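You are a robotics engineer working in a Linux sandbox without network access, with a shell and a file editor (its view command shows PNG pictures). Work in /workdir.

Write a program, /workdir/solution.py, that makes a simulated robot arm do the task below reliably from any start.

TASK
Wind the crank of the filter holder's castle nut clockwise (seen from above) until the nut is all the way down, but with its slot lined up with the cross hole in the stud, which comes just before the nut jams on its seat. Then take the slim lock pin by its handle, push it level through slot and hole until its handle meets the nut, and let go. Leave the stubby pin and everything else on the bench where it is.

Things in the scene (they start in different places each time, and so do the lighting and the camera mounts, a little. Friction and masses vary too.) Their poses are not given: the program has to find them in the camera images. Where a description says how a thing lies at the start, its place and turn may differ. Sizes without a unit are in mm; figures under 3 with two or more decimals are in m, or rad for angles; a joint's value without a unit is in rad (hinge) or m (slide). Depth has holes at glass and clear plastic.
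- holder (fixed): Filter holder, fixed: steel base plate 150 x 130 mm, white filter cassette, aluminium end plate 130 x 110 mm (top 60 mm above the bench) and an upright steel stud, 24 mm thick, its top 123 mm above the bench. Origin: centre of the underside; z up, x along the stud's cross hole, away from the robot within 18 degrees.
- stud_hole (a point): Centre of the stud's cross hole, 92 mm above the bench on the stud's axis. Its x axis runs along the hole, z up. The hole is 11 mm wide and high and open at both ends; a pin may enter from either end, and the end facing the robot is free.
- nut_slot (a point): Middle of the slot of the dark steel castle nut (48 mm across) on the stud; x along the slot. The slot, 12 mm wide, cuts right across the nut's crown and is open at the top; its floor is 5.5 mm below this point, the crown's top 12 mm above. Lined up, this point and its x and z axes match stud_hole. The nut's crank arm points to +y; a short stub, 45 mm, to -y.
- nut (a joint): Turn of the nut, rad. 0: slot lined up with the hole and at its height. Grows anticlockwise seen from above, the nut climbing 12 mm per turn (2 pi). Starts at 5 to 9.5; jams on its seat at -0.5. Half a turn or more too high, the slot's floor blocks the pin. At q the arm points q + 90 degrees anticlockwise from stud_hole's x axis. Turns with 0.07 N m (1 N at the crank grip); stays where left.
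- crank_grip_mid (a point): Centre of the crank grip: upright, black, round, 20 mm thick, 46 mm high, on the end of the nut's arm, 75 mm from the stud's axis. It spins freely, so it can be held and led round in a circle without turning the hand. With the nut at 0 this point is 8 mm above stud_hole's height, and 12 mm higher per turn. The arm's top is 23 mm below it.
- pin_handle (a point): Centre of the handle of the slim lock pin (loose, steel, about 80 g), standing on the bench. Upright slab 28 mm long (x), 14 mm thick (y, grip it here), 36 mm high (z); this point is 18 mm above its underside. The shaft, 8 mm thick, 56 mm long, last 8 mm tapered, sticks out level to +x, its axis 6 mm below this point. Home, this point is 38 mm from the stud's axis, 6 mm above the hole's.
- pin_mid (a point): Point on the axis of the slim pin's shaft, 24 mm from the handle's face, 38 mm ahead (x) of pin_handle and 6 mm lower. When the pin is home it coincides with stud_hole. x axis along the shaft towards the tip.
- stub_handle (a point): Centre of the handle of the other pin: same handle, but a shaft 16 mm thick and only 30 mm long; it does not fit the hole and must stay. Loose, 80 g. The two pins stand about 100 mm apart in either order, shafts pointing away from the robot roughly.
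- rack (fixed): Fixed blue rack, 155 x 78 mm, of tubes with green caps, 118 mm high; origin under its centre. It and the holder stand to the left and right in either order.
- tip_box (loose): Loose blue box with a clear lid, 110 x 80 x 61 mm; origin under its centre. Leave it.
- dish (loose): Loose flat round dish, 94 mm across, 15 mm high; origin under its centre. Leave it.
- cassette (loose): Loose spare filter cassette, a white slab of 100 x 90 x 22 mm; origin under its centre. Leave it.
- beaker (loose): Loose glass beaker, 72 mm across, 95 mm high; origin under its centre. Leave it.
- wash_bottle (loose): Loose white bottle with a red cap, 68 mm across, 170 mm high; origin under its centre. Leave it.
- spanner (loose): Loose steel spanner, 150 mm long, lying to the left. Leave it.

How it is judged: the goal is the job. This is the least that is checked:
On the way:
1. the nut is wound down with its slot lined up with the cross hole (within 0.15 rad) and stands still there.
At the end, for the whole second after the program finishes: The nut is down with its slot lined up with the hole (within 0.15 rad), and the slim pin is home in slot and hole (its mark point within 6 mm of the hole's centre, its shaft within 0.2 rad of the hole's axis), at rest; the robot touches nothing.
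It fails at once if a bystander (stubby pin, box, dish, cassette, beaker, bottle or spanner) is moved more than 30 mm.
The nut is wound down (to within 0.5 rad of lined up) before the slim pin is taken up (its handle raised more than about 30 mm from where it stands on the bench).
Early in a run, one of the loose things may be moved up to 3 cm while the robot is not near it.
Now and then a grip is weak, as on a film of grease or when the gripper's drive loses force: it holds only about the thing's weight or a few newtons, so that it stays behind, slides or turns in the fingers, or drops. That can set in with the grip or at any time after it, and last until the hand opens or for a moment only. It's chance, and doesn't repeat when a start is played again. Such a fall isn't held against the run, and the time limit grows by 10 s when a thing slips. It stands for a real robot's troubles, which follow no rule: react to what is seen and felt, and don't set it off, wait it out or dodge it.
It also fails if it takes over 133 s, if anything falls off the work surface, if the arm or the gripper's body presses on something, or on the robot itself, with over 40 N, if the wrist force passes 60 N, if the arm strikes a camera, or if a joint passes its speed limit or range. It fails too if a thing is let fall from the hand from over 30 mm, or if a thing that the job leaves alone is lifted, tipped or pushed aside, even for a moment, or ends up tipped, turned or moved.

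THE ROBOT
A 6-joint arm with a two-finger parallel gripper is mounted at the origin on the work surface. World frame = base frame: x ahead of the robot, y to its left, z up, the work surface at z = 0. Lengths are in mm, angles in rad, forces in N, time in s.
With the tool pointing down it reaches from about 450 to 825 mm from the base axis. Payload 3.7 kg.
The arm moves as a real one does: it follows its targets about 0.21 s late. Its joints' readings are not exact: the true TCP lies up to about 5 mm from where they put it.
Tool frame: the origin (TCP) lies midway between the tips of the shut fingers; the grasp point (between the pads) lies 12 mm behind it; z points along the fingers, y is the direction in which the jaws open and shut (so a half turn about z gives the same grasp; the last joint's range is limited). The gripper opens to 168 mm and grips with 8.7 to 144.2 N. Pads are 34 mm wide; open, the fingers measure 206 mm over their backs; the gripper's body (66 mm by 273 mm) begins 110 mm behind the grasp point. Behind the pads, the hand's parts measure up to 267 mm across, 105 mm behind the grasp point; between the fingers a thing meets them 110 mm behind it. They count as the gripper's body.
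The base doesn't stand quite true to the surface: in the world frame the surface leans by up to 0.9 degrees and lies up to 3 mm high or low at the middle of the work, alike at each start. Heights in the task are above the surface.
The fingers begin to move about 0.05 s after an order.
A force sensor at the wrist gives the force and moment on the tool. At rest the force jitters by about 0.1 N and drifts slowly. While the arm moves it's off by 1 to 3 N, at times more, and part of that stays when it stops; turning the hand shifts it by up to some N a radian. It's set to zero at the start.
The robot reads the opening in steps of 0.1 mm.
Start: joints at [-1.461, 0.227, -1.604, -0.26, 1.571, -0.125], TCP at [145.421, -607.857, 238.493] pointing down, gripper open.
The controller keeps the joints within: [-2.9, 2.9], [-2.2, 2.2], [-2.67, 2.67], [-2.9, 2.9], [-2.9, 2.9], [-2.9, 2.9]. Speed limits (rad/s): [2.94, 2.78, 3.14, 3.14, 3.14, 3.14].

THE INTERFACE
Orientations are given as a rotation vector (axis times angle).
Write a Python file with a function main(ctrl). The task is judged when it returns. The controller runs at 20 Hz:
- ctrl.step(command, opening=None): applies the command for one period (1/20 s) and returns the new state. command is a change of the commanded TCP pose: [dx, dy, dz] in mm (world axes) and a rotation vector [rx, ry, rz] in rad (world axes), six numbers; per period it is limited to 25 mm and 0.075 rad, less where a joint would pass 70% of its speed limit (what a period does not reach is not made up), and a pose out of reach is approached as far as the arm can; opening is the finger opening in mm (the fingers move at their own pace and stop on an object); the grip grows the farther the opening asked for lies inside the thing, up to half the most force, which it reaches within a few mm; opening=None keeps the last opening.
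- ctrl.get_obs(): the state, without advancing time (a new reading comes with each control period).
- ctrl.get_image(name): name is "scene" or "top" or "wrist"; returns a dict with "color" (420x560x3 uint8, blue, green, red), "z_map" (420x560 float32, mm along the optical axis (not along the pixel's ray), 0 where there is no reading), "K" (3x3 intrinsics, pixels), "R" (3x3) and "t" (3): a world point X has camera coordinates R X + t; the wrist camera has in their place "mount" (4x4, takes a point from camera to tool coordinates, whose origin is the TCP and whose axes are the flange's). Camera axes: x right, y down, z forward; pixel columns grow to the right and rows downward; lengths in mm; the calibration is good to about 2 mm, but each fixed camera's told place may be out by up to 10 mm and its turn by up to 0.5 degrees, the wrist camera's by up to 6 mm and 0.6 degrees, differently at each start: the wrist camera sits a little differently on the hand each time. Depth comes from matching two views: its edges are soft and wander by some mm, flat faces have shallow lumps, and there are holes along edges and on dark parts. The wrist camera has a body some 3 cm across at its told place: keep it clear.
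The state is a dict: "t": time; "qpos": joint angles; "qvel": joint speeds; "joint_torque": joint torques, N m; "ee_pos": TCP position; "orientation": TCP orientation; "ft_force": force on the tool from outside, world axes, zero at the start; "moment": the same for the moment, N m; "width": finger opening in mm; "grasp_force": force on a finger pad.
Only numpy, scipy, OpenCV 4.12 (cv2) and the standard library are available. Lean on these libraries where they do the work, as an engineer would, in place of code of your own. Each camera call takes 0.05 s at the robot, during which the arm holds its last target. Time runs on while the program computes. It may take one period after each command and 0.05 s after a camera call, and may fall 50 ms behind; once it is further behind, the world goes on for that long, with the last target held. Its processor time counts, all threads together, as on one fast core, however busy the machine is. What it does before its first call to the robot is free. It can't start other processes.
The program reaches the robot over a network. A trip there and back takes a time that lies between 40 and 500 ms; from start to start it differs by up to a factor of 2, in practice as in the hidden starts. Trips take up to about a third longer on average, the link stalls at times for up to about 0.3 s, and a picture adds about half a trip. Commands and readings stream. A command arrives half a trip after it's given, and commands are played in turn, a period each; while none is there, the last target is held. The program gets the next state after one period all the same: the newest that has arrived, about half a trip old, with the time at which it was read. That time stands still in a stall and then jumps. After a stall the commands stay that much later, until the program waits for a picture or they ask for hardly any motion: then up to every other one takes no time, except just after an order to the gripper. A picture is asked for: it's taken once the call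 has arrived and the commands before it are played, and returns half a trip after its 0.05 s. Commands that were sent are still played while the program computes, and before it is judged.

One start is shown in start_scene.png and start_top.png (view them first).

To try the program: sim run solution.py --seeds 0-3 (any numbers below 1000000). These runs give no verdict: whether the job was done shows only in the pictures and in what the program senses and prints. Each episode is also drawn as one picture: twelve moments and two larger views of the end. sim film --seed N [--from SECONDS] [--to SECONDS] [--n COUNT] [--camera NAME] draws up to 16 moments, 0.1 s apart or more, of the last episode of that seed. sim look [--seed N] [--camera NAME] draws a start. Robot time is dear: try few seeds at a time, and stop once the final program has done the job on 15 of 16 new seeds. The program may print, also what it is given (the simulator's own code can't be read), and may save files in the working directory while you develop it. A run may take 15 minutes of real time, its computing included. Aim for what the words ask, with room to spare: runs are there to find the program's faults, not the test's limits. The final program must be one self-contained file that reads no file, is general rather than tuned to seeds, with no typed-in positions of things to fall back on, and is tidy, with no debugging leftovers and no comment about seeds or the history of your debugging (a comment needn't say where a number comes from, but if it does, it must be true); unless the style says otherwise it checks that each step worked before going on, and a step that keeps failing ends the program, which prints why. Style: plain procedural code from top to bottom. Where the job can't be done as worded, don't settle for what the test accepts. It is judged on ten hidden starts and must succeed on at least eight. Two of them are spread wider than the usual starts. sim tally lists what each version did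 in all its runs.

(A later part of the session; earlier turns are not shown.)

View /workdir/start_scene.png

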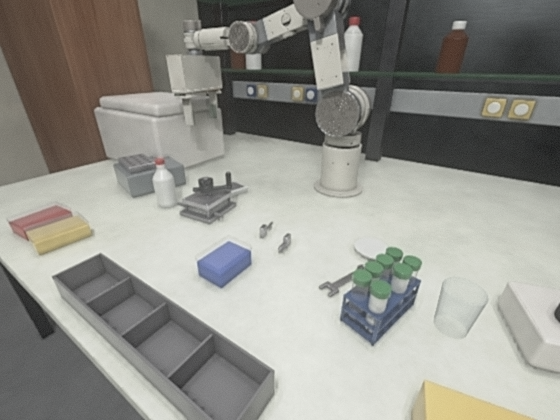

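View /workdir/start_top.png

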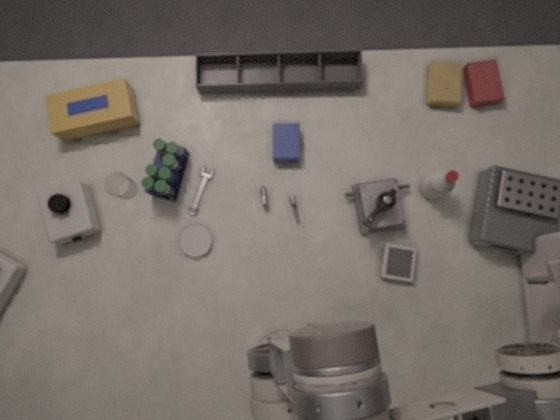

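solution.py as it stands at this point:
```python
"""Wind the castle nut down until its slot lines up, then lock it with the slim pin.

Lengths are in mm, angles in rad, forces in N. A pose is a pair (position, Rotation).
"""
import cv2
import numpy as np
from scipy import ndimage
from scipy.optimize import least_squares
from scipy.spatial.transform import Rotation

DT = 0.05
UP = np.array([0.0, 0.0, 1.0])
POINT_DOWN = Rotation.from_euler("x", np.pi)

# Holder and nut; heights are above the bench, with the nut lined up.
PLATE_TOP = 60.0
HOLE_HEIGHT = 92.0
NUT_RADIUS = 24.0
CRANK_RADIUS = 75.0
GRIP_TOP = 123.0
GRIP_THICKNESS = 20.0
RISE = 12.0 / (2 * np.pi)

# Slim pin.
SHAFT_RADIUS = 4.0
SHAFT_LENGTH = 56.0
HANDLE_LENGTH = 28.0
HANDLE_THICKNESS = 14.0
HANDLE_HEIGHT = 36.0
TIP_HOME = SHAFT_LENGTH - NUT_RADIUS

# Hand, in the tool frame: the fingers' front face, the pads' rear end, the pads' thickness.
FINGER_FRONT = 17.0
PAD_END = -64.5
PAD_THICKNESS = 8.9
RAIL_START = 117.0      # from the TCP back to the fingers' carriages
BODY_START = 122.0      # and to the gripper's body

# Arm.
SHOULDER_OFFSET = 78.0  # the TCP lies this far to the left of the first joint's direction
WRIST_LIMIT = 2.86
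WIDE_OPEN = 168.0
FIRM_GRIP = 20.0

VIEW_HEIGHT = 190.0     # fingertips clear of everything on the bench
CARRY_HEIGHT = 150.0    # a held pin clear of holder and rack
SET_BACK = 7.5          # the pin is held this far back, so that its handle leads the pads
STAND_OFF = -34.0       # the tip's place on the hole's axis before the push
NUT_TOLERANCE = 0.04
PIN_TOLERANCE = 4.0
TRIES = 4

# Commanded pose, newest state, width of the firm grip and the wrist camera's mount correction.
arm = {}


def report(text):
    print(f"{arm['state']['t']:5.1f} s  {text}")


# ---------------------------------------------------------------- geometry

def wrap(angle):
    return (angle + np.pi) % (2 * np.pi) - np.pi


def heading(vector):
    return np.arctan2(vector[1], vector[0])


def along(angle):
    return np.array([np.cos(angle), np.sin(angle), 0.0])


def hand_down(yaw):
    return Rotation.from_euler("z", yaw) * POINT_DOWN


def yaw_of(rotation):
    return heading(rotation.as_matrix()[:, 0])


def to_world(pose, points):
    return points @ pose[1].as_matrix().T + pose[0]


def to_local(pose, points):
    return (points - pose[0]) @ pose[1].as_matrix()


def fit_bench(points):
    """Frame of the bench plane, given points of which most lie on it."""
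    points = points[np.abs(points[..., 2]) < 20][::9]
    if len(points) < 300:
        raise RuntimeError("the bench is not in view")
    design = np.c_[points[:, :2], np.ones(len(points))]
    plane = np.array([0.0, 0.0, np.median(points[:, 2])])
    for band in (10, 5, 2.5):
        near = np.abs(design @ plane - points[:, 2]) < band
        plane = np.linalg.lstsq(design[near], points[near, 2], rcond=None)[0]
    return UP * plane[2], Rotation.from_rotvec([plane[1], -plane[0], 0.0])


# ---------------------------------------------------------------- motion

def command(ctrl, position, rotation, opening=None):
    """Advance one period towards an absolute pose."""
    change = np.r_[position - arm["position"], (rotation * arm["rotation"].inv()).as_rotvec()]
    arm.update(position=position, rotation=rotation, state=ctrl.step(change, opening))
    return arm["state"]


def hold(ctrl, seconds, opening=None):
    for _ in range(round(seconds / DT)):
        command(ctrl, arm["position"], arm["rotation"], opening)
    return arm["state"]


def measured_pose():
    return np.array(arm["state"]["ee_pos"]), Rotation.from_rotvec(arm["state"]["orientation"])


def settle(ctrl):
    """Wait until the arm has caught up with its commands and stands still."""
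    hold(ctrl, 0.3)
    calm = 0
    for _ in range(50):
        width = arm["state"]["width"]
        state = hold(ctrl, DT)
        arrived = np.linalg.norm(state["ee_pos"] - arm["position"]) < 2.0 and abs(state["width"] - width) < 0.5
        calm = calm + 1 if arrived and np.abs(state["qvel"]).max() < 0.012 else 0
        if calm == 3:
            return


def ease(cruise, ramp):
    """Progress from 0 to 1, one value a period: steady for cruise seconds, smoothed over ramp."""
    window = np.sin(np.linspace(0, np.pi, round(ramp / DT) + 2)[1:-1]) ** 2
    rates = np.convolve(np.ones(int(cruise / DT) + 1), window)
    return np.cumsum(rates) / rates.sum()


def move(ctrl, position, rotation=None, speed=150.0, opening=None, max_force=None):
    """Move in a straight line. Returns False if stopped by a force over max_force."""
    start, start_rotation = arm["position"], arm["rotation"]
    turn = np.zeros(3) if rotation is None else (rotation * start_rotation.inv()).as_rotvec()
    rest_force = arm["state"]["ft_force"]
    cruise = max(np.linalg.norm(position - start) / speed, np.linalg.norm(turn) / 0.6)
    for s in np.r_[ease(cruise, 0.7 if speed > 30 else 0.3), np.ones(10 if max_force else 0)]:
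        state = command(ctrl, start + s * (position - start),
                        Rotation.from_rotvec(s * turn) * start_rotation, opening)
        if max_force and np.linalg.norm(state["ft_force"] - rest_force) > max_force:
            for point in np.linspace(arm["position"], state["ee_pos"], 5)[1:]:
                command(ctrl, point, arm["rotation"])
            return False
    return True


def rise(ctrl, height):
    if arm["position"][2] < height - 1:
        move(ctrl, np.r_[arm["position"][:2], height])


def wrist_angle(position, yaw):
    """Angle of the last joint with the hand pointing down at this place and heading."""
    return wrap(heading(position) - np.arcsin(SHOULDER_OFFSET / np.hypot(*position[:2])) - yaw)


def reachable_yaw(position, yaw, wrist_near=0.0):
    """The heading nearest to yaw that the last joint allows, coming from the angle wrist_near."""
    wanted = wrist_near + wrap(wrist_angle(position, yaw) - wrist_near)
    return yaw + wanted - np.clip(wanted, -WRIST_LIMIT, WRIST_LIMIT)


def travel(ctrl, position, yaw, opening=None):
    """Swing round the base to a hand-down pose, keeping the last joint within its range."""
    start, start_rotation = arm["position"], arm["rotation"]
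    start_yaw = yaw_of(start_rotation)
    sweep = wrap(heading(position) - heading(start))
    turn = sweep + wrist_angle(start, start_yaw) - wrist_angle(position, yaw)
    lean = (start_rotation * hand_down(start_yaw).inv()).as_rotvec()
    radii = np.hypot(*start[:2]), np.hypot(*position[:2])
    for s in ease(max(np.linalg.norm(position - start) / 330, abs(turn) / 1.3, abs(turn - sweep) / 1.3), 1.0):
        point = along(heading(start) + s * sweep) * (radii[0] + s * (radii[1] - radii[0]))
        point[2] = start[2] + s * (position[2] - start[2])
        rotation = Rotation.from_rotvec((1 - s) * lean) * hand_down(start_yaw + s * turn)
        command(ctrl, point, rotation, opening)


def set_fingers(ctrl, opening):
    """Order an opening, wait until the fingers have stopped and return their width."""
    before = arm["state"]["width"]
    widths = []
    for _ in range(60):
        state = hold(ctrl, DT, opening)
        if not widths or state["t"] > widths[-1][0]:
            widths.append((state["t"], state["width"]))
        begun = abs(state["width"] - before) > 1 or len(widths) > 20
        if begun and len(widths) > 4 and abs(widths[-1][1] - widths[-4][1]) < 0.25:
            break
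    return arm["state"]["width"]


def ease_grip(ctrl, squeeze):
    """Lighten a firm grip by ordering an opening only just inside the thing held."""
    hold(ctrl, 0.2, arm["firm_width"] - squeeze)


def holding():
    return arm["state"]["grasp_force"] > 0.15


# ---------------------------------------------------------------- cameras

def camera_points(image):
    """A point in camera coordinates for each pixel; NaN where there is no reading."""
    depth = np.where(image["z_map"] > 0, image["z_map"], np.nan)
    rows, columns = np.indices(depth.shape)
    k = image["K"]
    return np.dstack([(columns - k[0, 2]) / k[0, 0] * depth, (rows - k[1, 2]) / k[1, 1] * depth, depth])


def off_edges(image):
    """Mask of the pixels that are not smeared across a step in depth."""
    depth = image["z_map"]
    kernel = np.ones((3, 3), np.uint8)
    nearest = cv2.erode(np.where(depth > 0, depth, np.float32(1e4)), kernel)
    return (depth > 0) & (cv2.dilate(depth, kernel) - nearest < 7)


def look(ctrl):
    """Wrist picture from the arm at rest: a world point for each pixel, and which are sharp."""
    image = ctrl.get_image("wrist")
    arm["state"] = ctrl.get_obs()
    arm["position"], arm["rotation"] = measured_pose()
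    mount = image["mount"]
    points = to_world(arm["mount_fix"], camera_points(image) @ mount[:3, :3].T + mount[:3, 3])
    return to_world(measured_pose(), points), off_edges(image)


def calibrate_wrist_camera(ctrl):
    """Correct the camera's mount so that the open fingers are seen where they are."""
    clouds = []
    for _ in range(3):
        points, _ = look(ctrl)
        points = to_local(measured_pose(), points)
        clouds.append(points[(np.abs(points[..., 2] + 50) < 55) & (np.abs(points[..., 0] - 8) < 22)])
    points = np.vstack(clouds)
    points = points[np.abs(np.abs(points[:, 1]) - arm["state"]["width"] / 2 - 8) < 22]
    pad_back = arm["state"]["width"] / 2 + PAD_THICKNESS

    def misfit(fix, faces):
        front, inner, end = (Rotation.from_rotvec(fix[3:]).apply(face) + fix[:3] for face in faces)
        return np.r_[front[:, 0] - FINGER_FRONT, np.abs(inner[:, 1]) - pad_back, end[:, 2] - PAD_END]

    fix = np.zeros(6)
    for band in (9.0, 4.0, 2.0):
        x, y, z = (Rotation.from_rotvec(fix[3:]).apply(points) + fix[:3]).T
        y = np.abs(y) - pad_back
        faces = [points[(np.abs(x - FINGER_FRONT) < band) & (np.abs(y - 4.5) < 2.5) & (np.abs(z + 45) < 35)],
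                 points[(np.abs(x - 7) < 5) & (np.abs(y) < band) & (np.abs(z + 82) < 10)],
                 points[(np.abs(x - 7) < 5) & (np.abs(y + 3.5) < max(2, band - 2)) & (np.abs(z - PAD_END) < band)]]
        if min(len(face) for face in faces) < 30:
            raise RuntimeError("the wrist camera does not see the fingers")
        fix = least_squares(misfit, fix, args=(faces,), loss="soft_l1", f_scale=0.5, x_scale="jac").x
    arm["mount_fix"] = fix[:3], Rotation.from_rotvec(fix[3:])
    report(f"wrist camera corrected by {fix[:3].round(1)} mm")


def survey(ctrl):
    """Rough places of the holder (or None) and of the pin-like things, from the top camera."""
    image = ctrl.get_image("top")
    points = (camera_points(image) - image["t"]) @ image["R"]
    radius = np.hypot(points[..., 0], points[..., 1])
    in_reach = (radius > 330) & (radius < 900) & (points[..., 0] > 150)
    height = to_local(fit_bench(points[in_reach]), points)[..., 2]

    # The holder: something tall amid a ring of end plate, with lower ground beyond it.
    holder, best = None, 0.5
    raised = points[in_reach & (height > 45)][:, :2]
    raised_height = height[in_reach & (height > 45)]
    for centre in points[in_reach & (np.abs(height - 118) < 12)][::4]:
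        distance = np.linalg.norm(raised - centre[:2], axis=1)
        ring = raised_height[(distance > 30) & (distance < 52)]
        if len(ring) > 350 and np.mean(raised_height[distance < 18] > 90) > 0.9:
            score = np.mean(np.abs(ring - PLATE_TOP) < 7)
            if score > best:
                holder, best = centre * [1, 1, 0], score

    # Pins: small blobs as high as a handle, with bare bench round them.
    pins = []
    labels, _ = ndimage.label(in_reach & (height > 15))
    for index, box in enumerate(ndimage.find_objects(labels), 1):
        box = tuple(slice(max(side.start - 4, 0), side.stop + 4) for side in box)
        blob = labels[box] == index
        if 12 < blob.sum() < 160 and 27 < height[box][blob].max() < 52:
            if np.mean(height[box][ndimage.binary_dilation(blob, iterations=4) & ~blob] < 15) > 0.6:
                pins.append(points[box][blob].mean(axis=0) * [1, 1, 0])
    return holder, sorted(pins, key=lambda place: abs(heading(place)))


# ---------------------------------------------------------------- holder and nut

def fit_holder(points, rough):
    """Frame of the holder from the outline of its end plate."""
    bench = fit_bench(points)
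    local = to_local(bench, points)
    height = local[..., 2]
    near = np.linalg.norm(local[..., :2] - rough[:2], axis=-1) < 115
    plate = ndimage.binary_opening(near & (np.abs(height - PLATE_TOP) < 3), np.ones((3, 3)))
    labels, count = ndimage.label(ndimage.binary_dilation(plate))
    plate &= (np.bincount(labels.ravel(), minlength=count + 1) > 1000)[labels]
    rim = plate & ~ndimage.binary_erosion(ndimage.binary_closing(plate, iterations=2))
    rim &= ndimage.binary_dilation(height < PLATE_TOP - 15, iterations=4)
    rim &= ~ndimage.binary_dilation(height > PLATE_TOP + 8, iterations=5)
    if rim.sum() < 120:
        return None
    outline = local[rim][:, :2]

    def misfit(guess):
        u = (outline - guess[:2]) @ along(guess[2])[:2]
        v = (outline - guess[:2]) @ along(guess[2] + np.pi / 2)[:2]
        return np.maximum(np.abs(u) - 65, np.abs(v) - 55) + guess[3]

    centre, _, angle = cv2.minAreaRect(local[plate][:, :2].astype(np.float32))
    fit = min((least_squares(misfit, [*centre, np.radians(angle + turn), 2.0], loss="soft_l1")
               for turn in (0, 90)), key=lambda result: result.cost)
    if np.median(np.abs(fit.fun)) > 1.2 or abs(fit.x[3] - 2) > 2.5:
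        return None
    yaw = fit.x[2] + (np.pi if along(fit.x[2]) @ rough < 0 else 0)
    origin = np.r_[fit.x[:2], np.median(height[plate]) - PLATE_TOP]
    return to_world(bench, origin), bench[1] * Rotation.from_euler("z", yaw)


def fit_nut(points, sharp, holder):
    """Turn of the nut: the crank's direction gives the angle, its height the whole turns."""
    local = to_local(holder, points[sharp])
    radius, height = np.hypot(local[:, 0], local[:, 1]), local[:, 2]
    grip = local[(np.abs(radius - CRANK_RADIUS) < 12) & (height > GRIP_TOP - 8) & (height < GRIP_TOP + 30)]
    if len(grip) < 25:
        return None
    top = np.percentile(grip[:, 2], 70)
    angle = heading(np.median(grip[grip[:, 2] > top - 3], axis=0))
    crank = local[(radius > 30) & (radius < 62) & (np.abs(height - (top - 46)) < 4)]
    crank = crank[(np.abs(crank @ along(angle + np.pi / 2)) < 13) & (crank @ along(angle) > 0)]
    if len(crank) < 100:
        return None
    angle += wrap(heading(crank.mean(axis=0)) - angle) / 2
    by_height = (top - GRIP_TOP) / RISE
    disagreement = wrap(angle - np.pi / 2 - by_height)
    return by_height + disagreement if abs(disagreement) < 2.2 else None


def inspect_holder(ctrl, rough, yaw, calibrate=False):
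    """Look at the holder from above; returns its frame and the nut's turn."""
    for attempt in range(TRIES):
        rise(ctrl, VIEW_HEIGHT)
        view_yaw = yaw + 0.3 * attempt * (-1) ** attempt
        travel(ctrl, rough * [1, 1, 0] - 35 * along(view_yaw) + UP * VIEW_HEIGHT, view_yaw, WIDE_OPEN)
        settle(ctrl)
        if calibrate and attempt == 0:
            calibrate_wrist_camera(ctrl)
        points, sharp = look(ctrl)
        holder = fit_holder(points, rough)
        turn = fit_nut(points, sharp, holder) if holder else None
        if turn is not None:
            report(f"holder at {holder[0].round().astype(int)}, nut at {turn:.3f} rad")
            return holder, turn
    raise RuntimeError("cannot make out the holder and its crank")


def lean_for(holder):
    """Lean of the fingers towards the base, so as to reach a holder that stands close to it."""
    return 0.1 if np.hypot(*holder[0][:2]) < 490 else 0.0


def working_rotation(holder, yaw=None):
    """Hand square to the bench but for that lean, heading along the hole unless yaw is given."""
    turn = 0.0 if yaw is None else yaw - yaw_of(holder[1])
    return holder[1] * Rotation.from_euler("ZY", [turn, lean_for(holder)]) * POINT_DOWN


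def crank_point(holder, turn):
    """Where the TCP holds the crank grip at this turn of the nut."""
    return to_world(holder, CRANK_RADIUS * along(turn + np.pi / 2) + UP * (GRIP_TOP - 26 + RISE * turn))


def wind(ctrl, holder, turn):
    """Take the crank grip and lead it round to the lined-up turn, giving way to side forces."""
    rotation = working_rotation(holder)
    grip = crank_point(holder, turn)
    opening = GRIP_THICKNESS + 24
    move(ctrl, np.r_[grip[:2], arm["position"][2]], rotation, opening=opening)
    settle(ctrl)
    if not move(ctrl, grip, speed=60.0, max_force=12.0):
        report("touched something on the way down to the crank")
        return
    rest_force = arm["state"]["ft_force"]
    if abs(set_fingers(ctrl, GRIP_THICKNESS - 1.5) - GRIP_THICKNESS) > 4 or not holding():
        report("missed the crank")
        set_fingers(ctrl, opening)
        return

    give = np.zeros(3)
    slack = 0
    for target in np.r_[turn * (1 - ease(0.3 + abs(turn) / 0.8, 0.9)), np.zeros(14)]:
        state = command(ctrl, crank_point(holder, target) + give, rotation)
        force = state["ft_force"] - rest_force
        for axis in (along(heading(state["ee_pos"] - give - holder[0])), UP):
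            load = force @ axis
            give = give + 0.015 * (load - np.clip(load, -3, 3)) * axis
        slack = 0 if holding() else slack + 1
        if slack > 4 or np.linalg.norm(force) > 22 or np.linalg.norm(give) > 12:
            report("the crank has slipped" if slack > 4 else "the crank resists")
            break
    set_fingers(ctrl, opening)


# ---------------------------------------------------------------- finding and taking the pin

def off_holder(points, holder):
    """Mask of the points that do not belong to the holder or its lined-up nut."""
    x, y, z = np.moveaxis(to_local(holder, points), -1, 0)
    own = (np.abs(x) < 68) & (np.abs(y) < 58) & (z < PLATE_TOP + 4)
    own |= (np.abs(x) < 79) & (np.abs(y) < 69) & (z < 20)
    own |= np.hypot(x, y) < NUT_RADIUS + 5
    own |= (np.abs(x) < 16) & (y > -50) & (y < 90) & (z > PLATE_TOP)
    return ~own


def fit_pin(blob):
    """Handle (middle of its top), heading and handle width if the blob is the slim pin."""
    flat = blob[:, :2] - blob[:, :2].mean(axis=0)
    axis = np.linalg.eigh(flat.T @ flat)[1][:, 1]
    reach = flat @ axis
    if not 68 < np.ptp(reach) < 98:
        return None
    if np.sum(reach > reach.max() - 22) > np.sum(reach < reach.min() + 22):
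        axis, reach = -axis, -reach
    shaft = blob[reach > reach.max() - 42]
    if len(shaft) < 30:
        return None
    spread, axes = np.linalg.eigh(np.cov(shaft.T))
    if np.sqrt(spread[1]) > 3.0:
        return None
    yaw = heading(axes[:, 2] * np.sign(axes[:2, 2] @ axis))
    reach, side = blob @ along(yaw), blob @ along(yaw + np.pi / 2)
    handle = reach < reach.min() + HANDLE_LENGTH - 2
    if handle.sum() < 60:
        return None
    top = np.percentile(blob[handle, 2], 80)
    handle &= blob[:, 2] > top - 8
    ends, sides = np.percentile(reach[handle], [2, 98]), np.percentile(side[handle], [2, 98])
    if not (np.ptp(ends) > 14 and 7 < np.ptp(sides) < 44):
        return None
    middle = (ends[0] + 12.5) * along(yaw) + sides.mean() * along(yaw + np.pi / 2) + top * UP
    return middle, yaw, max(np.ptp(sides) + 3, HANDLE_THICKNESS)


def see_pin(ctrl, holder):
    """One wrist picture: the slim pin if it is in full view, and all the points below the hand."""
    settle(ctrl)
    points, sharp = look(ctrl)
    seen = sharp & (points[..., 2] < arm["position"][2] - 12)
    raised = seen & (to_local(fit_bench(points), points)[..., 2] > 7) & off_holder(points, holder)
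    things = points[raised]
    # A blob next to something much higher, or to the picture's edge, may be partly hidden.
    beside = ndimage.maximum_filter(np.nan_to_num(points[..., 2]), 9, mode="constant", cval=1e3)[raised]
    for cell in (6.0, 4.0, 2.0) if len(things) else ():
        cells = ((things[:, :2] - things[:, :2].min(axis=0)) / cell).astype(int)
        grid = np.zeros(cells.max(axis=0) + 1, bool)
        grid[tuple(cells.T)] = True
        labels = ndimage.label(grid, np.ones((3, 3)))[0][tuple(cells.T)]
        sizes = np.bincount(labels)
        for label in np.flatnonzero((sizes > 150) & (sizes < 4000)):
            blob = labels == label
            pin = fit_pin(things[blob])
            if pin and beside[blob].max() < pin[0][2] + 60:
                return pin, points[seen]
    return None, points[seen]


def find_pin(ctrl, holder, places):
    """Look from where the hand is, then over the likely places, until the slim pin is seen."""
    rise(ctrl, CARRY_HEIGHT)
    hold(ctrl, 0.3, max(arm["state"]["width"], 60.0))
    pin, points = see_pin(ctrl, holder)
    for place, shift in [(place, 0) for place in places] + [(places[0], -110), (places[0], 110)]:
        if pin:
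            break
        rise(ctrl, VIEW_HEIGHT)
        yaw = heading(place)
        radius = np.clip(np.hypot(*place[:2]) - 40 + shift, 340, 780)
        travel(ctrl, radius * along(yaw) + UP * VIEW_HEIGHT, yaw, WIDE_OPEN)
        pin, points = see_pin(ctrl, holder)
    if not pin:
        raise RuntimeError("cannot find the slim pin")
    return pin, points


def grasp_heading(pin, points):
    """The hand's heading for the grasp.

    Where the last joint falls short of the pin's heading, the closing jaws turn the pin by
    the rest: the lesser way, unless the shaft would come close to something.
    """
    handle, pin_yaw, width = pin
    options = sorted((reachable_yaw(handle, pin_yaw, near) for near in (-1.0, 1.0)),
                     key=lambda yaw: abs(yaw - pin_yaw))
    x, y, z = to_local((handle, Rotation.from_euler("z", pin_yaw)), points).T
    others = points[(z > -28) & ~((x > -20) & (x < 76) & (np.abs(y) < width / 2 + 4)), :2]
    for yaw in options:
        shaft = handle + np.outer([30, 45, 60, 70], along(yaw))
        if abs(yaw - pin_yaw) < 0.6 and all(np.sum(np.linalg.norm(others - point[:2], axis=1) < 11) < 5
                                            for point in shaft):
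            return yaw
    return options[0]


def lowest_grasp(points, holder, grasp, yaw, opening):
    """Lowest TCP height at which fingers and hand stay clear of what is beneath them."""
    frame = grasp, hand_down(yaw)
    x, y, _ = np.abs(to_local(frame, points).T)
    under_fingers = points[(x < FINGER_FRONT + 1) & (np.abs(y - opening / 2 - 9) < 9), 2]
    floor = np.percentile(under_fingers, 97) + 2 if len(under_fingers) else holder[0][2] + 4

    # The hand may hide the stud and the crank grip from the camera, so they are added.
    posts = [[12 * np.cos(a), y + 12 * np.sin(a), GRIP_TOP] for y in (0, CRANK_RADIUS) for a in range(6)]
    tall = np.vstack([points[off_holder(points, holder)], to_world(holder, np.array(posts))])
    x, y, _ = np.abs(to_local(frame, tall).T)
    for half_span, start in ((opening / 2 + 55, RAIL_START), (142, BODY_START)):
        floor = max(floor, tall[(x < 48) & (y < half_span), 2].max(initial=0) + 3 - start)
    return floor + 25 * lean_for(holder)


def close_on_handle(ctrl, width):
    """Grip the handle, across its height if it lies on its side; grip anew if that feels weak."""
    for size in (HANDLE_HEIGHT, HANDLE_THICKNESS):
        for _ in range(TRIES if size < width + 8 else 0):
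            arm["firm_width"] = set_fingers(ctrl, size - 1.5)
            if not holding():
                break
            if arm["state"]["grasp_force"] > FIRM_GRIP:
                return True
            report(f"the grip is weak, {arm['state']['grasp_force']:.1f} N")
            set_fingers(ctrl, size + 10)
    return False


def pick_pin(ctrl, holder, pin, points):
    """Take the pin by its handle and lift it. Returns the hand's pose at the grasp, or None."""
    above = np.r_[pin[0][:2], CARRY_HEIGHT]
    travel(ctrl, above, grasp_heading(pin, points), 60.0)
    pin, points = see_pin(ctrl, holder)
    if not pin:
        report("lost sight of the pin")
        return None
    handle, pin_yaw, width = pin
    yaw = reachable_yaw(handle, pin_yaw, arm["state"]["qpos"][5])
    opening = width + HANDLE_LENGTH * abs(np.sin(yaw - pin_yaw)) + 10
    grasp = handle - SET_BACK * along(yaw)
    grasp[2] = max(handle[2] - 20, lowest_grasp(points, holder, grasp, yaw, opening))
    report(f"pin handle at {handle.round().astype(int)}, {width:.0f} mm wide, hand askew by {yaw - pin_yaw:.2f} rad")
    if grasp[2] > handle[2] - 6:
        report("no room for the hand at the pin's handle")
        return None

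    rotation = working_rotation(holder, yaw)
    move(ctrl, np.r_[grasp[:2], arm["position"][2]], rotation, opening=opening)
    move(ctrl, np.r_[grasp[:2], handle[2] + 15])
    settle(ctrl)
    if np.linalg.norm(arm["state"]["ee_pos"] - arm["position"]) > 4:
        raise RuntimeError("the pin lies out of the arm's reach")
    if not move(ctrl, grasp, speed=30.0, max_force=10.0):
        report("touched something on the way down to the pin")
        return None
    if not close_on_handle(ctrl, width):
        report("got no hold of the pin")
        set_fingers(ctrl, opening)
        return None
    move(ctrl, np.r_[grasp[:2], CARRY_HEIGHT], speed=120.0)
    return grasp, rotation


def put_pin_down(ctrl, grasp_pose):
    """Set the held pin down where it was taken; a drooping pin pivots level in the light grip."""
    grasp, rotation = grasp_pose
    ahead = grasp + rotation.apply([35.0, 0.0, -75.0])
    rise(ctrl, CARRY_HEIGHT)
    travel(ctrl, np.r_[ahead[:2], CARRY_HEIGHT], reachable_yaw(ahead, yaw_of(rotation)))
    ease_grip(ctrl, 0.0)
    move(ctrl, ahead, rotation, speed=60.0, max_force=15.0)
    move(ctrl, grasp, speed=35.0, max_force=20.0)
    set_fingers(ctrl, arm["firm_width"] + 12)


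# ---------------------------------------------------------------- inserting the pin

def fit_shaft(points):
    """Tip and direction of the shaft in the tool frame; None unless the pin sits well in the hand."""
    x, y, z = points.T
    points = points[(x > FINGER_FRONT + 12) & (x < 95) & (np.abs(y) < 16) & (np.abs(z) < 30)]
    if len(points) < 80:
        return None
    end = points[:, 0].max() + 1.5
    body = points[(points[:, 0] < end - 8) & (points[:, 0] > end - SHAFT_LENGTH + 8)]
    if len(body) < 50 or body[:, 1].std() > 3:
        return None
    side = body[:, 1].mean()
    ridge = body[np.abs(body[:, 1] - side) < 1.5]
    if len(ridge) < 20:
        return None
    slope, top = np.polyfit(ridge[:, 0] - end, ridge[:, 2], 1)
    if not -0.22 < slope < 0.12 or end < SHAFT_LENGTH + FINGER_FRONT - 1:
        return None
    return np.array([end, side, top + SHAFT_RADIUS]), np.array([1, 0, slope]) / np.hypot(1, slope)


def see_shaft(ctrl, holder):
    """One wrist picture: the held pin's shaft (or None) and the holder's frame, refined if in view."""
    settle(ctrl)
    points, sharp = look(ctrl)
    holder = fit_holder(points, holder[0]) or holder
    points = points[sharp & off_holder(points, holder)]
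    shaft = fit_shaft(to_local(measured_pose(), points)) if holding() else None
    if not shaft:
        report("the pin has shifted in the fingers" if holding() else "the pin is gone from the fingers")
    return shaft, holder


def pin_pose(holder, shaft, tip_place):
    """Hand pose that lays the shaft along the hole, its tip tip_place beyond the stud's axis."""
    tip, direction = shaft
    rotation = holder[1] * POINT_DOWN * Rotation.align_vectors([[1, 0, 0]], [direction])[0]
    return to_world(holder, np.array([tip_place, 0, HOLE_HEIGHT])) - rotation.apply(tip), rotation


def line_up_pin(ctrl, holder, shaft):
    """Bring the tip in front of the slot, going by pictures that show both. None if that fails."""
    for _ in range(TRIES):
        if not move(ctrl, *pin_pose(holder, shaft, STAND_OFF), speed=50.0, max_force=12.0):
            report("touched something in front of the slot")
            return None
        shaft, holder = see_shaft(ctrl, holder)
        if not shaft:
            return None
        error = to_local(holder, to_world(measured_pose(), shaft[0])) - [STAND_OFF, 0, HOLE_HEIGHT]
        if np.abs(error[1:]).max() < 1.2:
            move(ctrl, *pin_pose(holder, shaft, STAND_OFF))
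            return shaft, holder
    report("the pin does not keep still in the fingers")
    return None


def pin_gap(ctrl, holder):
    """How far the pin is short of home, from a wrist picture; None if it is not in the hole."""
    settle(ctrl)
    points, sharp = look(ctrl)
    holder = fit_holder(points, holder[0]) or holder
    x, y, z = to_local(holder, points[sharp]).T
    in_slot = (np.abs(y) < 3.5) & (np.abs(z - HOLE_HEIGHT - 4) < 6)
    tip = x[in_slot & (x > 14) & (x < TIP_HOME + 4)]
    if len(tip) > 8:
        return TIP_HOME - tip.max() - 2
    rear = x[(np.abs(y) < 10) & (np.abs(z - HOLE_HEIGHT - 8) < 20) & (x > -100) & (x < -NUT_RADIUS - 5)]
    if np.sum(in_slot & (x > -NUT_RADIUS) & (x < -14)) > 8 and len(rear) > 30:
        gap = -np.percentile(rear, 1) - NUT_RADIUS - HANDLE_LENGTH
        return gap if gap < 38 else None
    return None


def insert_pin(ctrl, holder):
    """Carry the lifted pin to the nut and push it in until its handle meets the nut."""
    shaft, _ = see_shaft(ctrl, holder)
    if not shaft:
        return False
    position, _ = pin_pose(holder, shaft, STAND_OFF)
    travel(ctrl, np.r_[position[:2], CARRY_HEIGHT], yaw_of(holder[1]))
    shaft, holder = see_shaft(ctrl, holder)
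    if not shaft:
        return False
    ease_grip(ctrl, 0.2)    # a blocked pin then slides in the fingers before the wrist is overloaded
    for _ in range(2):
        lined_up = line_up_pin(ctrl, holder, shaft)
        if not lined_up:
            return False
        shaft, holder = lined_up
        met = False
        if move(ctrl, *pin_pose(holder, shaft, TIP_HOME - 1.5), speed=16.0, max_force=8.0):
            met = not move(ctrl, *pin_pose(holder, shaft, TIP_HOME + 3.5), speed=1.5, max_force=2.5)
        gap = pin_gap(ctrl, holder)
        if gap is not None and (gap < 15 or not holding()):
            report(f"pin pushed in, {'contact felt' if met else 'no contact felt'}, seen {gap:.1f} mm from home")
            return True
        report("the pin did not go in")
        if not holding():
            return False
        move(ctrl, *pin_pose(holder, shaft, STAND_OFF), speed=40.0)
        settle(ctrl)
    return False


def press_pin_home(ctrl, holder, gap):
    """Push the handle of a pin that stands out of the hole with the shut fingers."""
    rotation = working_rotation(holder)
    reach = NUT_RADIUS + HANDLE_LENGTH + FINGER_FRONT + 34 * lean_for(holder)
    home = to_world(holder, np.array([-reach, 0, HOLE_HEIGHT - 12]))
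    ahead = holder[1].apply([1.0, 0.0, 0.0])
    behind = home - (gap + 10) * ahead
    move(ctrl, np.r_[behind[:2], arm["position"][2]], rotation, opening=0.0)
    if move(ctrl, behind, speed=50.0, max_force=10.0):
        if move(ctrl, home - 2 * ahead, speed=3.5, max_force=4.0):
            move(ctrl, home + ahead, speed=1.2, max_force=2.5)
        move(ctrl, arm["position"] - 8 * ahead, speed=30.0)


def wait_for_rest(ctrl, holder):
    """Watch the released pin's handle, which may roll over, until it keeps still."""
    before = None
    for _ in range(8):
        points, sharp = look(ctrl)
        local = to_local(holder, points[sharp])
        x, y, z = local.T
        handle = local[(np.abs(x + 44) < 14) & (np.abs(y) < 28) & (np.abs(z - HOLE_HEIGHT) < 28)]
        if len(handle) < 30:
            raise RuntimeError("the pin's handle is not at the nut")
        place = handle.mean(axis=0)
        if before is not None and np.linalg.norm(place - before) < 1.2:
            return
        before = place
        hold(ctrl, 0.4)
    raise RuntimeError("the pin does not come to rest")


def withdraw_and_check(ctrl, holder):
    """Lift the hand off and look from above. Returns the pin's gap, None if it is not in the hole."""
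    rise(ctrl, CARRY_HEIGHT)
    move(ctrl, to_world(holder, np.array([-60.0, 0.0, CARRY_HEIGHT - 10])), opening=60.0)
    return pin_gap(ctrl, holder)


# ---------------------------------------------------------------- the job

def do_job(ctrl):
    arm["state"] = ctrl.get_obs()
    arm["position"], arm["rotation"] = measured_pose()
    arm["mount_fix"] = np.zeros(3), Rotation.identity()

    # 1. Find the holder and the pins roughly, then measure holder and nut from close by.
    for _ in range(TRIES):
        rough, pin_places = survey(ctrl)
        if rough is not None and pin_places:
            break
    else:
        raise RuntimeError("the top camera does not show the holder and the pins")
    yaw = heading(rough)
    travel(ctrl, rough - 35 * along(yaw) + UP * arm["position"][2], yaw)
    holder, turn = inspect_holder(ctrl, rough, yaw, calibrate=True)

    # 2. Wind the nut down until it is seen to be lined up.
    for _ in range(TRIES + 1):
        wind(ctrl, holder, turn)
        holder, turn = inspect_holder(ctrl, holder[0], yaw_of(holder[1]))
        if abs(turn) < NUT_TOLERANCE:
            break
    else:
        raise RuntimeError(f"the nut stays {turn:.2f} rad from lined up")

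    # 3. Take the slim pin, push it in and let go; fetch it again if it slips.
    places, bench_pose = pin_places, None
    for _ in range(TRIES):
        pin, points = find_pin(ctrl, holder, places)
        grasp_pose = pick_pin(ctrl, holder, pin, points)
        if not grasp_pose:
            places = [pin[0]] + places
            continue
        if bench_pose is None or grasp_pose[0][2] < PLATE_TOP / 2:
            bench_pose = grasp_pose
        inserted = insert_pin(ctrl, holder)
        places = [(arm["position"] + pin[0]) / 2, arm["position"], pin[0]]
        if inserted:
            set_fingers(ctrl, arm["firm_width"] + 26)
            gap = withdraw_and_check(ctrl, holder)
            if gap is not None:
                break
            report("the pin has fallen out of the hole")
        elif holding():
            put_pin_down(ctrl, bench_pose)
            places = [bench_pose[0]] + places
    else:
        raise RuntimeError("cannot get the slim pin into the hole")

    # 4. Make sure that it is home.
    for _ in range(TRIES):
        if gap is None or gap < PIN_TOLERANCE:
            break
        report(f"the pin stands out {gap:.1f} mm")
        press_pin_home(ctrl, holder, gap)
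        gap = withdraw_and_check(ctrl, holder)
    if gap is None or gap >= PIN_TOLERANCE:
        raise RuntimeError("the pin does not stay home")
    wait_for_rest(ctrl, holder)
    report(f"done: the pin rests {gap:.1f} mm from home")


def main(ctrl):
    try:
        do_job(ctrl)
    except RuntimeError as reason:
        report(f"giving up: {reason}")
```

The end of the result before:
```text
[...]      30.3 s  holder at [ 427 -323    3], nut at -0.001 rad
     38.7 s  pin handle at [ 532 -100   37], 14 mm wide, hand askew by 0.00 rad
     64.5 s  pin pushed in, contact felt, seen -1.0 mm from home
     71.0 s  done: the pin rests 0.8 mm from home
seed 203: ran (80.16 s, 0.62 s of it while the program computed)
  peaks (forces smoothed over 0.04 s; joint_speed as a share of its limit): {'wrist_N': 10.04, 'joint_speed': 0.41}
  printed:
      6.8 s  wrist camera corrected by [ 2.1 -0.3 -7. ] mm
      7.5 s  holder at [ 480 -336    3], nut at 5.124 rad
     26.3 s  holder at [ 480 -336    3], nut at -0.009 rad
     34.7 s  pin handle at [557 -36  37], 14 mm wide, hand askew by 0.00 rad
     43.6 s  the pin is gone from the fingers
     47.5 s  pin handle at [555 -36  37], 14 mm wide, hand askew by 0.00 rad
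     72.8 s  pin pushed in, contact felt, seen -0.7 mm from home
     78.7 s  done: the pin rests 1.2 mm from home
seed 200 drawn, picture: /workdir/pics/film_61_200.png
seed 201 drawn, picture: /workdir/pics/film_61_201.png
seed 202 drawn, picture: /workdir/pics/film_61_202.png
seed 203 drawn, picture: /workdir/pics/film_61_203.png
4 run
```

```bash
cd /workdir; sim run solution.py --seeds 204-209 | grep -v "corrected"
```

```text
seed 204: ran (67.59 s, 0.78 s of it while the program computed)
  peaks (forces smoothed over 0.04 s; joint_speed as a share of its limit): {'wrist_N': 12.16, 'joint_speed': 0.31}
  printed:
      8.1 s  holder at [ 600 -212    1], nut at 5.789 rad
     27.7 s  holder at [ 601 -212    1], nut at -0.007 rad
     35.2 s  pin handle at [454  70  37], 14 mm wide, hand askew by 0.00 rad
     60.1 s  pin pushed in, contact felt, seen -0.4 mm from home
     66.1 s  done: the pin rests 1.9 mm from home
seed 205: ran (71.01 s, 0.61 s of it while the program computed)
  peaks (forces smoothed over 0.04 s; joint_speed as a share of its limit): {'wrist_N': 12.49, 'joint_speed': 0.41}
  printed:
      7.1 s  holder at [ 464 -199    2], nut at 6.107 rad
     26.2 s  holder at [ 465 -199    2], nut at -0.007 rad
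     38.9 s  pin handle at [469 -44  37], 14 mm wide, hand askew by 0.17 rad
     64.2 s  pin pushed in, contact felt, seen -0.4 mm from home
     69.6 s  done: the pin rests -0.5 mm from home
seed 206: ran (69.12 s, 0.79 s of it while the program computed)
  peaks (forces smoothed over 0.04 s; joint_speed as a share of its limit): {'wrist_N': 12.01, 'joint_speed': 0.19}
  printed:
      8.8 s  holder at [ 550 -197    2], nut at 7.525 rad
     30.8 s  holder at [ 551 -197    2], nut at 0.010 rad
     35.5 s  pin handle at [573 -53  38], 14 mm wide, hand askew by 0.00 rad
     61.0 s  pin pushed in, contact felt, seen -0.6 mm from home
     67.6 s  done: the pin rests 1.6 mm from home
seed 207: ran (80.22 s, 0.78 s of it while the program computed)
  peaks (forces smoothed over 0.04 s; joint_speed as a share of its limit): {'wrist_N': 15.33, 'joint_speed': 0.41}
  printed:
      7.5 s  holder at [ 587 -110    1], nut at 8.270 rad
     29.5 s  holder at [ 587 -109    1], nut at -0.010 rad
     38.0 s  pin handle at [547 -25  37], 14 mm wide, hand askew by 0.08 rad
     38.0 s  no room for the hand at the pin's handle
     41.2 s  pin handle at [547 -25  37], 14 mm wide, hand askew by 0.08 rad
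     41.2 s  no room for the hand at the pin's handle
     44.4 s  pin handle at [548 -25  37], 14 mm wide, hand askew by 0.08 rad
     44.4 s  no room for the hand at the pin's handle
     47.7 s  pin handle at [547 -25  37], 14 mm wide, hand askew by 0.10 rad
     73.4 s  pin pushed in, contact felt, seen -1.0 mm from home
     78.8 s  done: the pin rests 1.6 mm from home
seed 208: ran (77.28 s, 0.8 s of it while the program computed)
  peaks (forces smoothed over 0.04 s; joint_speed as a share of its limit): {'wrist_N': 10.35, 'joint_speed': 0.4}
  printed:
      8.2 s  holder at [ 423 -322    3], nut at 5.943 rad
     28.9 s  holder at [ 423 -322    3], nut at -0.007 rad
     42.6 s  pin handle at [588 -75  37], 14 mm wide, hand askew by 0.00 rad
     69.2 s  pin pushed in, contact felt, seen -0.8 mm from home
     75.7 s  done: the pin rests 1.6 mm from home
seed 209: ran (72.96 s, 0.75 s of it while the program computed)
  peaks (forces smoothed over 0.04 s; joint_speed as a share of its limit): {'wrist_N': 11.97, 'joint_speed': 0.28}
  printed:
      9.7 s  holder at [459 235   1], nut at 5.450 rad
     30.1 s  holder at [459 235   1], nut at -0.018 rad
     38.1 s  pin handle at [429 -48  38], 14 mm wide, hand askew by 0.00 rad
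     64.8 s  pin pushed in, contact felt, seen -1.4 mm from home
     71.4 s  done: the pin rests 1.4 mm from home
seed 204 drawn, picture: /workdir/pics/film_67_204.png
seed 205 drawn, picture: /workdir/pics/film_67_205.png
seed 206 drawn, picture: /workdir/pics/film_67_206.png
seed 207 drawn, picture: /workdir/pics/film_67_207.png
seed 208 drawn, picture: /workdir/pics/film_67_208.png
seed 209 drawn, picture: /workdir/pics/film_67_209.png
6 run
```

```bash
cd /workdir; (cat solution.py; cat <<'E'
_lg=lowest_grasp
def lowest_grasp(*a):
    import pickle;pickle.dump(a,open('/workdir/data/tight.pkl','wb'));print(_lg(*a));raise RuntimeError('stop')
E
cat rec.py) > dev.py; sim run dev.py --seeds 207 | tee o.txt; cat > e6.py <<'E'
import pickle,sys
from solution import *
pts,h,g,yaw,op=pickle.load(open('data/tight.pkl','rb'));print(g,yaw,op,to_local(h,g),yaw-yaw_of(h[1]))
l=to_local((g*[1,1,0],Rotation.from_euler('z',yaw)),pts);l=l[np.argsort(l[:,2])]
can=np.zeros((840,840,3),np.uint8);col=cv2.applyColorMap(np.clip(l[:,2]*2,0,255).astype(np.uint8),cv2.COLORMAP_TURBO)[:,0]
for q,c in zip(l,col):
    if abs(q[0])<105 and abs(q[1])<105: cv2.circle(can,(int(420-q[1]*4),int(420-q[0]*4)),2,c.tolist(),-1)
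for s in(1,-1): cv2.rectangle(can,(int(420+s*op*2),420-68),(int(420+s*(op/2+18)*4),420+68),(255,255,255),1)
L,I=pickle.load(open(sys.argv[1],'rb'))
cv2.imwrite('v.png',np.hstack([can,cv2.resize(I[-1][1]['color'],None,fx=2,fy=2)]))
E
python3 e6.py $(grep -o '/workdir/data/r_.*' o.txt)
```

View /workdir/v.png

```text
seed 207: ran (39.64 s, 0.55 s of it while the program computed)
  peaks (forces smoothed over 0.04 s; joint_speed as a share of its limit): {'wrist_N': 6.02, 'joint_speed': 0.4}
  printed:
      7.1 s  wrist camera corrected by [-3.8  4.3 -0.9] mm
      7.6 s  holder at [ 587 -109    1], nut at 8.272 rad
     29.6 s  holder at [ 587 -109    1], nut at -0.007 rad
    88.64238546534223
     38.1 s  giving up: stop
    /workdir/data/r_227824.pkl
seed 207 drawn, picture: /workdir/pics/film_68_207.png
1 run
[554.62626443 -24.79210591  36.80727303] -3.049424764512811 26.03090549563796 [-29.52387211  85.33176154  35.99479355] -3.0833767997995936
```

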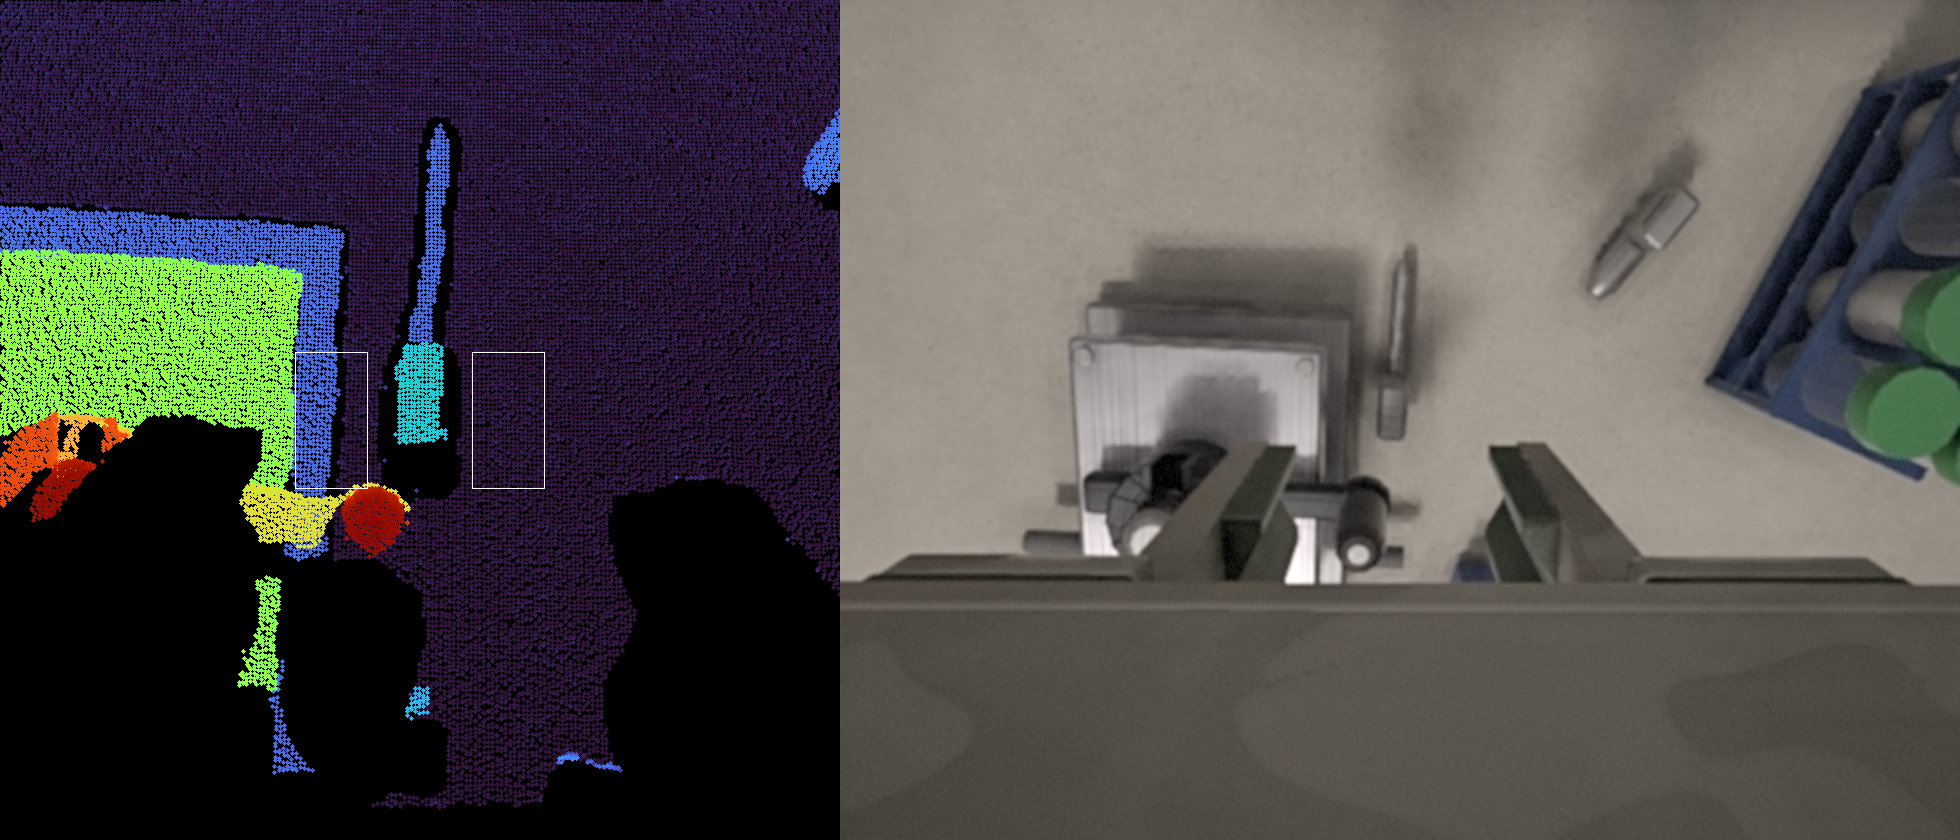

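```bash
cd /workdir; cp solution.py v1.py; python3 - <<'E'
s=open('solution.py').read()
def rep(a,b,n=1):
    global s
    assert s.count(a)==n,(a,s.count(a))
    s=s.replace(a,b)
rep('''SET_BACK = 7.5          # the pin is held this far back, so that its handle leads the pads
''','')
rep('''NUT_TOLERANCE = 0.04
''','''NUT_TOLERANCE = 0.04
''')
rep('''TRIES = 4
''','''TRIES = 4

# Where to hold the handle, behind its middle, best first: from 7.5 on its face leads the pads.
SET_BACKS = (7.5, 11.0, 15.0, 3.0, -1.0, -5.0, -8.0)
''')
rep('''RISE = 12.0 / (2 * np.pi)
''','''RISE = 12.0 / (2 * np.pi)
LID_TOP = 61.0          # of the tip box
''')
rep('''RAIL_START =''','''FINGER_THICKNESS = 18.0
RAIL_START =''')
rep('''def look(ctrl):
    """Wrist picture from the arm at rest: a world point for each pixel, and which are sharp."""''','''def look(ctrl, lid_height=None):
    """Wrist picture from the arm at rest: a world point for each pixel, and which are sharp.

    With lid_height, large holes in the depth are taken for a clear lid at that height.
    """''')
rep('''    mount = image["mount"]
    points = to_world(arm["mount_fix"], camera_points(image) @ mount[:3, :3].T + mount[:3, 3])
    return to_world(measured_pose(), points), off_edges(image)
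''','''    mount = image["mount"]
    eye = to_world(measured_pose(), to_world(arm["mount_fix"], mount[:3, 3]))
    rays = pixel_rays(image) @ ((arm["rotation"] * arm["mount_fix"][1]).as_matrix() @ mount[:3, :3]).T
    depth, sharp = np.where(image["z_map"] > 0, image["z_map"], np.nan), off_edges(image)
    if lid_height is not None:
        holes, _ = ndimage.label(ndimage.binary_opening(np.isnan(depth), iterations=2))
        lid = (holes > 0) & (np.bincount(holes.ravel()) > 2000)[holes]
        depth[lid] = (lid_height - eye[2]) / rays[lid, 2]
        sharp |= lid
    return eye + rays * depth[..., None], sharp
''')
a=s.index('def camera_points(');b=s.index('def off_edges(')
s=s[:a]+'''def pixel_rays(image):
    """For each pixel, the point at depth 1 in camera coordinates."""
    rows, columns = np.indices(image["z_map"].shape)
    return np.dstack([columns, rows, np.ones(rows.shape)]) @ np.linalg.inv(image["K"]).T


'''+s[b:]
rep('''    points = (camera_points(image) - image["t"]) @ image["R"]
''','''    depth = np.where(image["z_map"] > 0, image["z_map"], np.nan)
    points = (pixel_rays(image) * depth[..., None] - image["t"]) @ image["R"]
''')
rep('''    points, sharp = look(ctrl)
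    seen =''','''    points, sharp = look(ctrl, holder[0][2] + LID_TOP)
    seen =''')
a=s.index('def grasp_heading(');b=s.index('def close_on_handle(')
s=s[:a]+'''def around_pin(pin, points):
    """The points that do not belong to the pin itself."""
    handle, yaw, width = pin
    x, y, z = to_local((handle, Rotation.from_euler("z", yaw)), points).T
    return points[~((x > -20) & (x < 76) & (np.abs(y) < width / 2 + 3) & (z < 20))]


def grasp_heading(pin, points):
    """The hand's heading for the grasp.

    Where the last joint falls short of the pin's heading, the closing jaws turn the pin by
    the rest: the lesser way, unless the shaft would come close to something.
    """
    handle, pin_yaw, _ = pin
    options = sorted((reachable_yaw(handle, pin_yaw, near) for near in (-1.0, 1.0)),
                     key=lambda yaw: abs(yaw - pin_yaw))
    others = around_pin(pin, points)
    others = others[others[:, 2] > handle[2] - 28, :2]
    for yaw in options:
        shaft = handle + np.outer([30, 45, 60, 70], along(yaw))
        crowding = max(np.sum(np.linalg.norm(others - point[:2], axis=1) < 11) for point in shaft)
        if abs(yaw - pin_yaw) < 0.6 and crowding < 5:
            return yaw
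    return options[0]


def plan_grasp(pin, points, holder, yaw, opening):
    """A place for the TCP at the handle that leaves fingers and hand clear, or None."""
    handle, _, width = pin
    lean = lean_for(holder)
    # The hand may hide the stud and the crank grip from the camera, so they are added.
    posts = [radius * along(angle) + [0, y, GRIP_TOP]
             for radius, y in ((12, 0), (10, CRANK_RADIUS)) for angle in np.linspace(0, 2 * np.pi, 120)]
    others = np.vstack([around_pin(pin, points), to_world(holder, np.array(posts))])
    x, y, z = to_local((handle, Rotation.from_euler("z", yaw)), others).T

    def top_of(region):
        heights = np.sort(z[region])
        return heights[-4] if len(heights) > 4 else holder[0][2] - handle[2]

    for margin, side_steps in ((4.0, [0]), (3.0, [0, 2, -2]), (1.5, [0, 3, -3])):
        for set_back in SET_BACKS:
            for side in side_steps:
                ahead, across = np.abs(x + set_back - lean * np.maximum(z + 20, 0)), np.abs(y - side) - opening / 2
                fingers = (ahead < FINGER_FRONT + margin) & (across > -2) & (across < FINGER_THICKNESS + margin)
                floor = max(top_of(fingers) + 1.5,
                            top_of((ahead < 38) & (across < 55)) + 2 - RAIL_START,
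                            top_of((ahead < 38) & (np.abs(y) < 145)) + 2 - BODY_START) + 25 * lean
                if floor < (-12 if width < 26 else -6):
                    return handle - set_back * along(yaw) + side * along(yaw + np.pi / 2) + max(floor, -20) * UP
    return None


'''+s[b:]
a=s.index("    grasp = handle - SET_BACK");b=s.index("    rotation = working_rotation(holder, yaw)")
s=s[:a]+'''    grasp = plan_grasp(pin, points, holder, yaw, opening)
    if grasp is None:
        report("no room for the hand at the pin's handle")
        return None
    report(f"pin handle at {handle.round().astype(int)}, taking it {(handle - grasp) @ along(yaw):.1f} mm back")

'''+s[b:]
rep("or end < SHAFT_LENGTH + FINGER_FRONT - 1:","or end < 59:")
rep('''        met = False
        if move(ctrl, *pin_pose(holder, shaft, TIP_HOME - 1.5), speed=16.0, max_force=8.0):
''','''        lead = shaft[0][0] - SHAFT_LENGTH - FINGER_FRONT
        met = False
        if lead < 0.5:      # the fingers would meet the nut before the handle does
            move(ctrl, *pin_pose(holder, shaft, TIP_HOME + min(lead - 2, -5)), speed=16.0, max_force=8.0)
        elif move(ctrl, *pin_pose(holder, shaft, TIP_HOME - 1.5), speed=16.0, max_force=8.0):
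''')
rep("(gap < 15 or not holding())","(gap < 20 or not holding())")
rep('''push it in until its handle meets the nut."""
    shaft, _''','''push it in until handle or fingers reach the nut."""
    shaft, _''')
open('solution.py','w').write(s)
E
cat > e7.py <<'E'
import pickle,sys,types,glob,time
import solution as S
from solution import *
S.settle=lambda c:None
for f in sorted(glob.glob('data/r_*')):
    L,I=pickle.load(open(f,'rb'))
    def C(i):
        arm['mount_fix']=I[i][3]
        return types.SimpleNamespace(get_image=lambda n:I[i][1],get_obs=lambda:I[i][2])
    rough,pl=survey(C(0));p,s=look(C(4));h=fit_holder(p,rough)
    for i in range(5,len(I)):
        o=I[i][2]
        if abs(o['width']-60)<1 and abs(o['ee_pos'][2]-150)<3:
            t=time.process_time();pin,pts=see_pin(C(i),h)
            if not pin: print(f,i,None);continue
            yaw=reachable_yaw(pin[0],pin[1],o['qpos'][5]);op=pin[2]+28*abs(np.sin(yaw-pin[1]))+10
            g=plan_grasp(pin,pts,h,yaw,op)
            print(f,i,pin[0].round(),round(pin[2]),None if g is None else to_local((pin[0],Rotation.from_euler('z',yaw)),g).round(1),round(time.process_time()-t,2),'lid',np.sum(abs(pts[:,2]-h[0][2]-61)<1e-3))
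E
OPENBLAS_NUM_THREADS=1 python3 e7.py; awk 'length>120' solution.py
```

```text
data/r_210202.pkl 7 [513.  17.  37.] 14 [ -7.5   0.  -20. ] 0.05 lid 1
data/r_210241.pkl 7 [539.  89.  37.] 14 [ -7.5   0.  -20. ] 0.05 lid 3
data/r_211259.pkl 7 None
data/r_211414.pkl 7 [491. -42.  37.] 14 [ -7.5   0.  -20. ] 0.05 lid 0
data/r_211437.pkl 7 [574.  26.  36.] 14 [ -7.5  -0.  -20. ] 0.06 lid 11944
data/r_212811.pkl 7 [617.  41.  37.] 14 [ -7.5   0.  -20. ] 0.05 lid 6011
data/r_213492.pkl 7 [458.  65.  36.] 14 [ -7.5   0.  -20. ] 0.05 lid 3339
data/r_214186.pkl 8 [510.  49.  37.] 14 [ -7.5   0.  -20. ] 0.05 lid 6680
data/r_216306.pkl 8 [444.  38.  37.] 14 [ -7.5  -0.  -20. ] 0.05 lid 2295
data/r_216306.pkl 11 [444.  38.  37.] 14 [ -7.5  -0.  -20. ] 0.06 lid 2240
data/r_217029.pkl 7 [638. -11.  36.] 14 [ -7.5  -0.  -20. ] 0.05 lid 11606
data/r_219551.pkl 7 [ 495. -189.   38.] 14 [ -7.5   0.  -20. ] 0.04 lid 1
data/r_219551.pkl 10 [ 494. -187.   38.] 14 [ -7.5  -0.  -20. ] 0.05 lid 0
data/r_219551.pkl 13 [ 492. -186.   38.] 14 [ -7.5   0.  -20. ] 0.05 lid 1
data/r_219551.pkl 17 [ 492. -147.   16.] 35 [ -7.5  -0.  -11.2] 0.05 lid 2976
data/r_220250.pkl 7 [638. -10.  36.] 14 [ -7.5   0.  -20. ] 0.04 lid 11726
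data/r_220977.pkl 7 [ 447. -149.   39.] 14 [ -7.5  -0.  -20. ] 0.05 lid 0
data/r_222069.pkl 8 [ 575. -132.   38.] 14 [ -7.5  -0.  -20. ] 0.05 lid 11024
data/r_222941.pkl 8 [601.  -8.  37.] 14 [-15.  -0. -20.] 0.05 lid 10249
data/r_222941.pkl 12 None
data/r_222941.pkl 15 [ 433. -188.   39.] 14 [ -7.5  -0.  -20. ] 0.05 lid 0
data/r_223773.pkl 8 [ 447. -148.   39.] 14 [ -7.5   0.  -20. ] 0.05 lid 0
data/r_224843.pkl 9 [576. -66.  37.] 14 [ -7.5  -0.  -20. ] 0.05 lid 13245
data/r_224843.pkl 11 [576. -65.  37.] 14 [ -7.5   0.  -20. ] 0.06 lid 13481
data/r_224843.pkl 12 [575. -65.  37.] 14 [ -7.5   0.  -20. ] 0.05 lid 13139
data/r_227824.pkl 8 [547. -25.  37.] 14 [ -3.  -3. -17.] 0.09 lid 3
```

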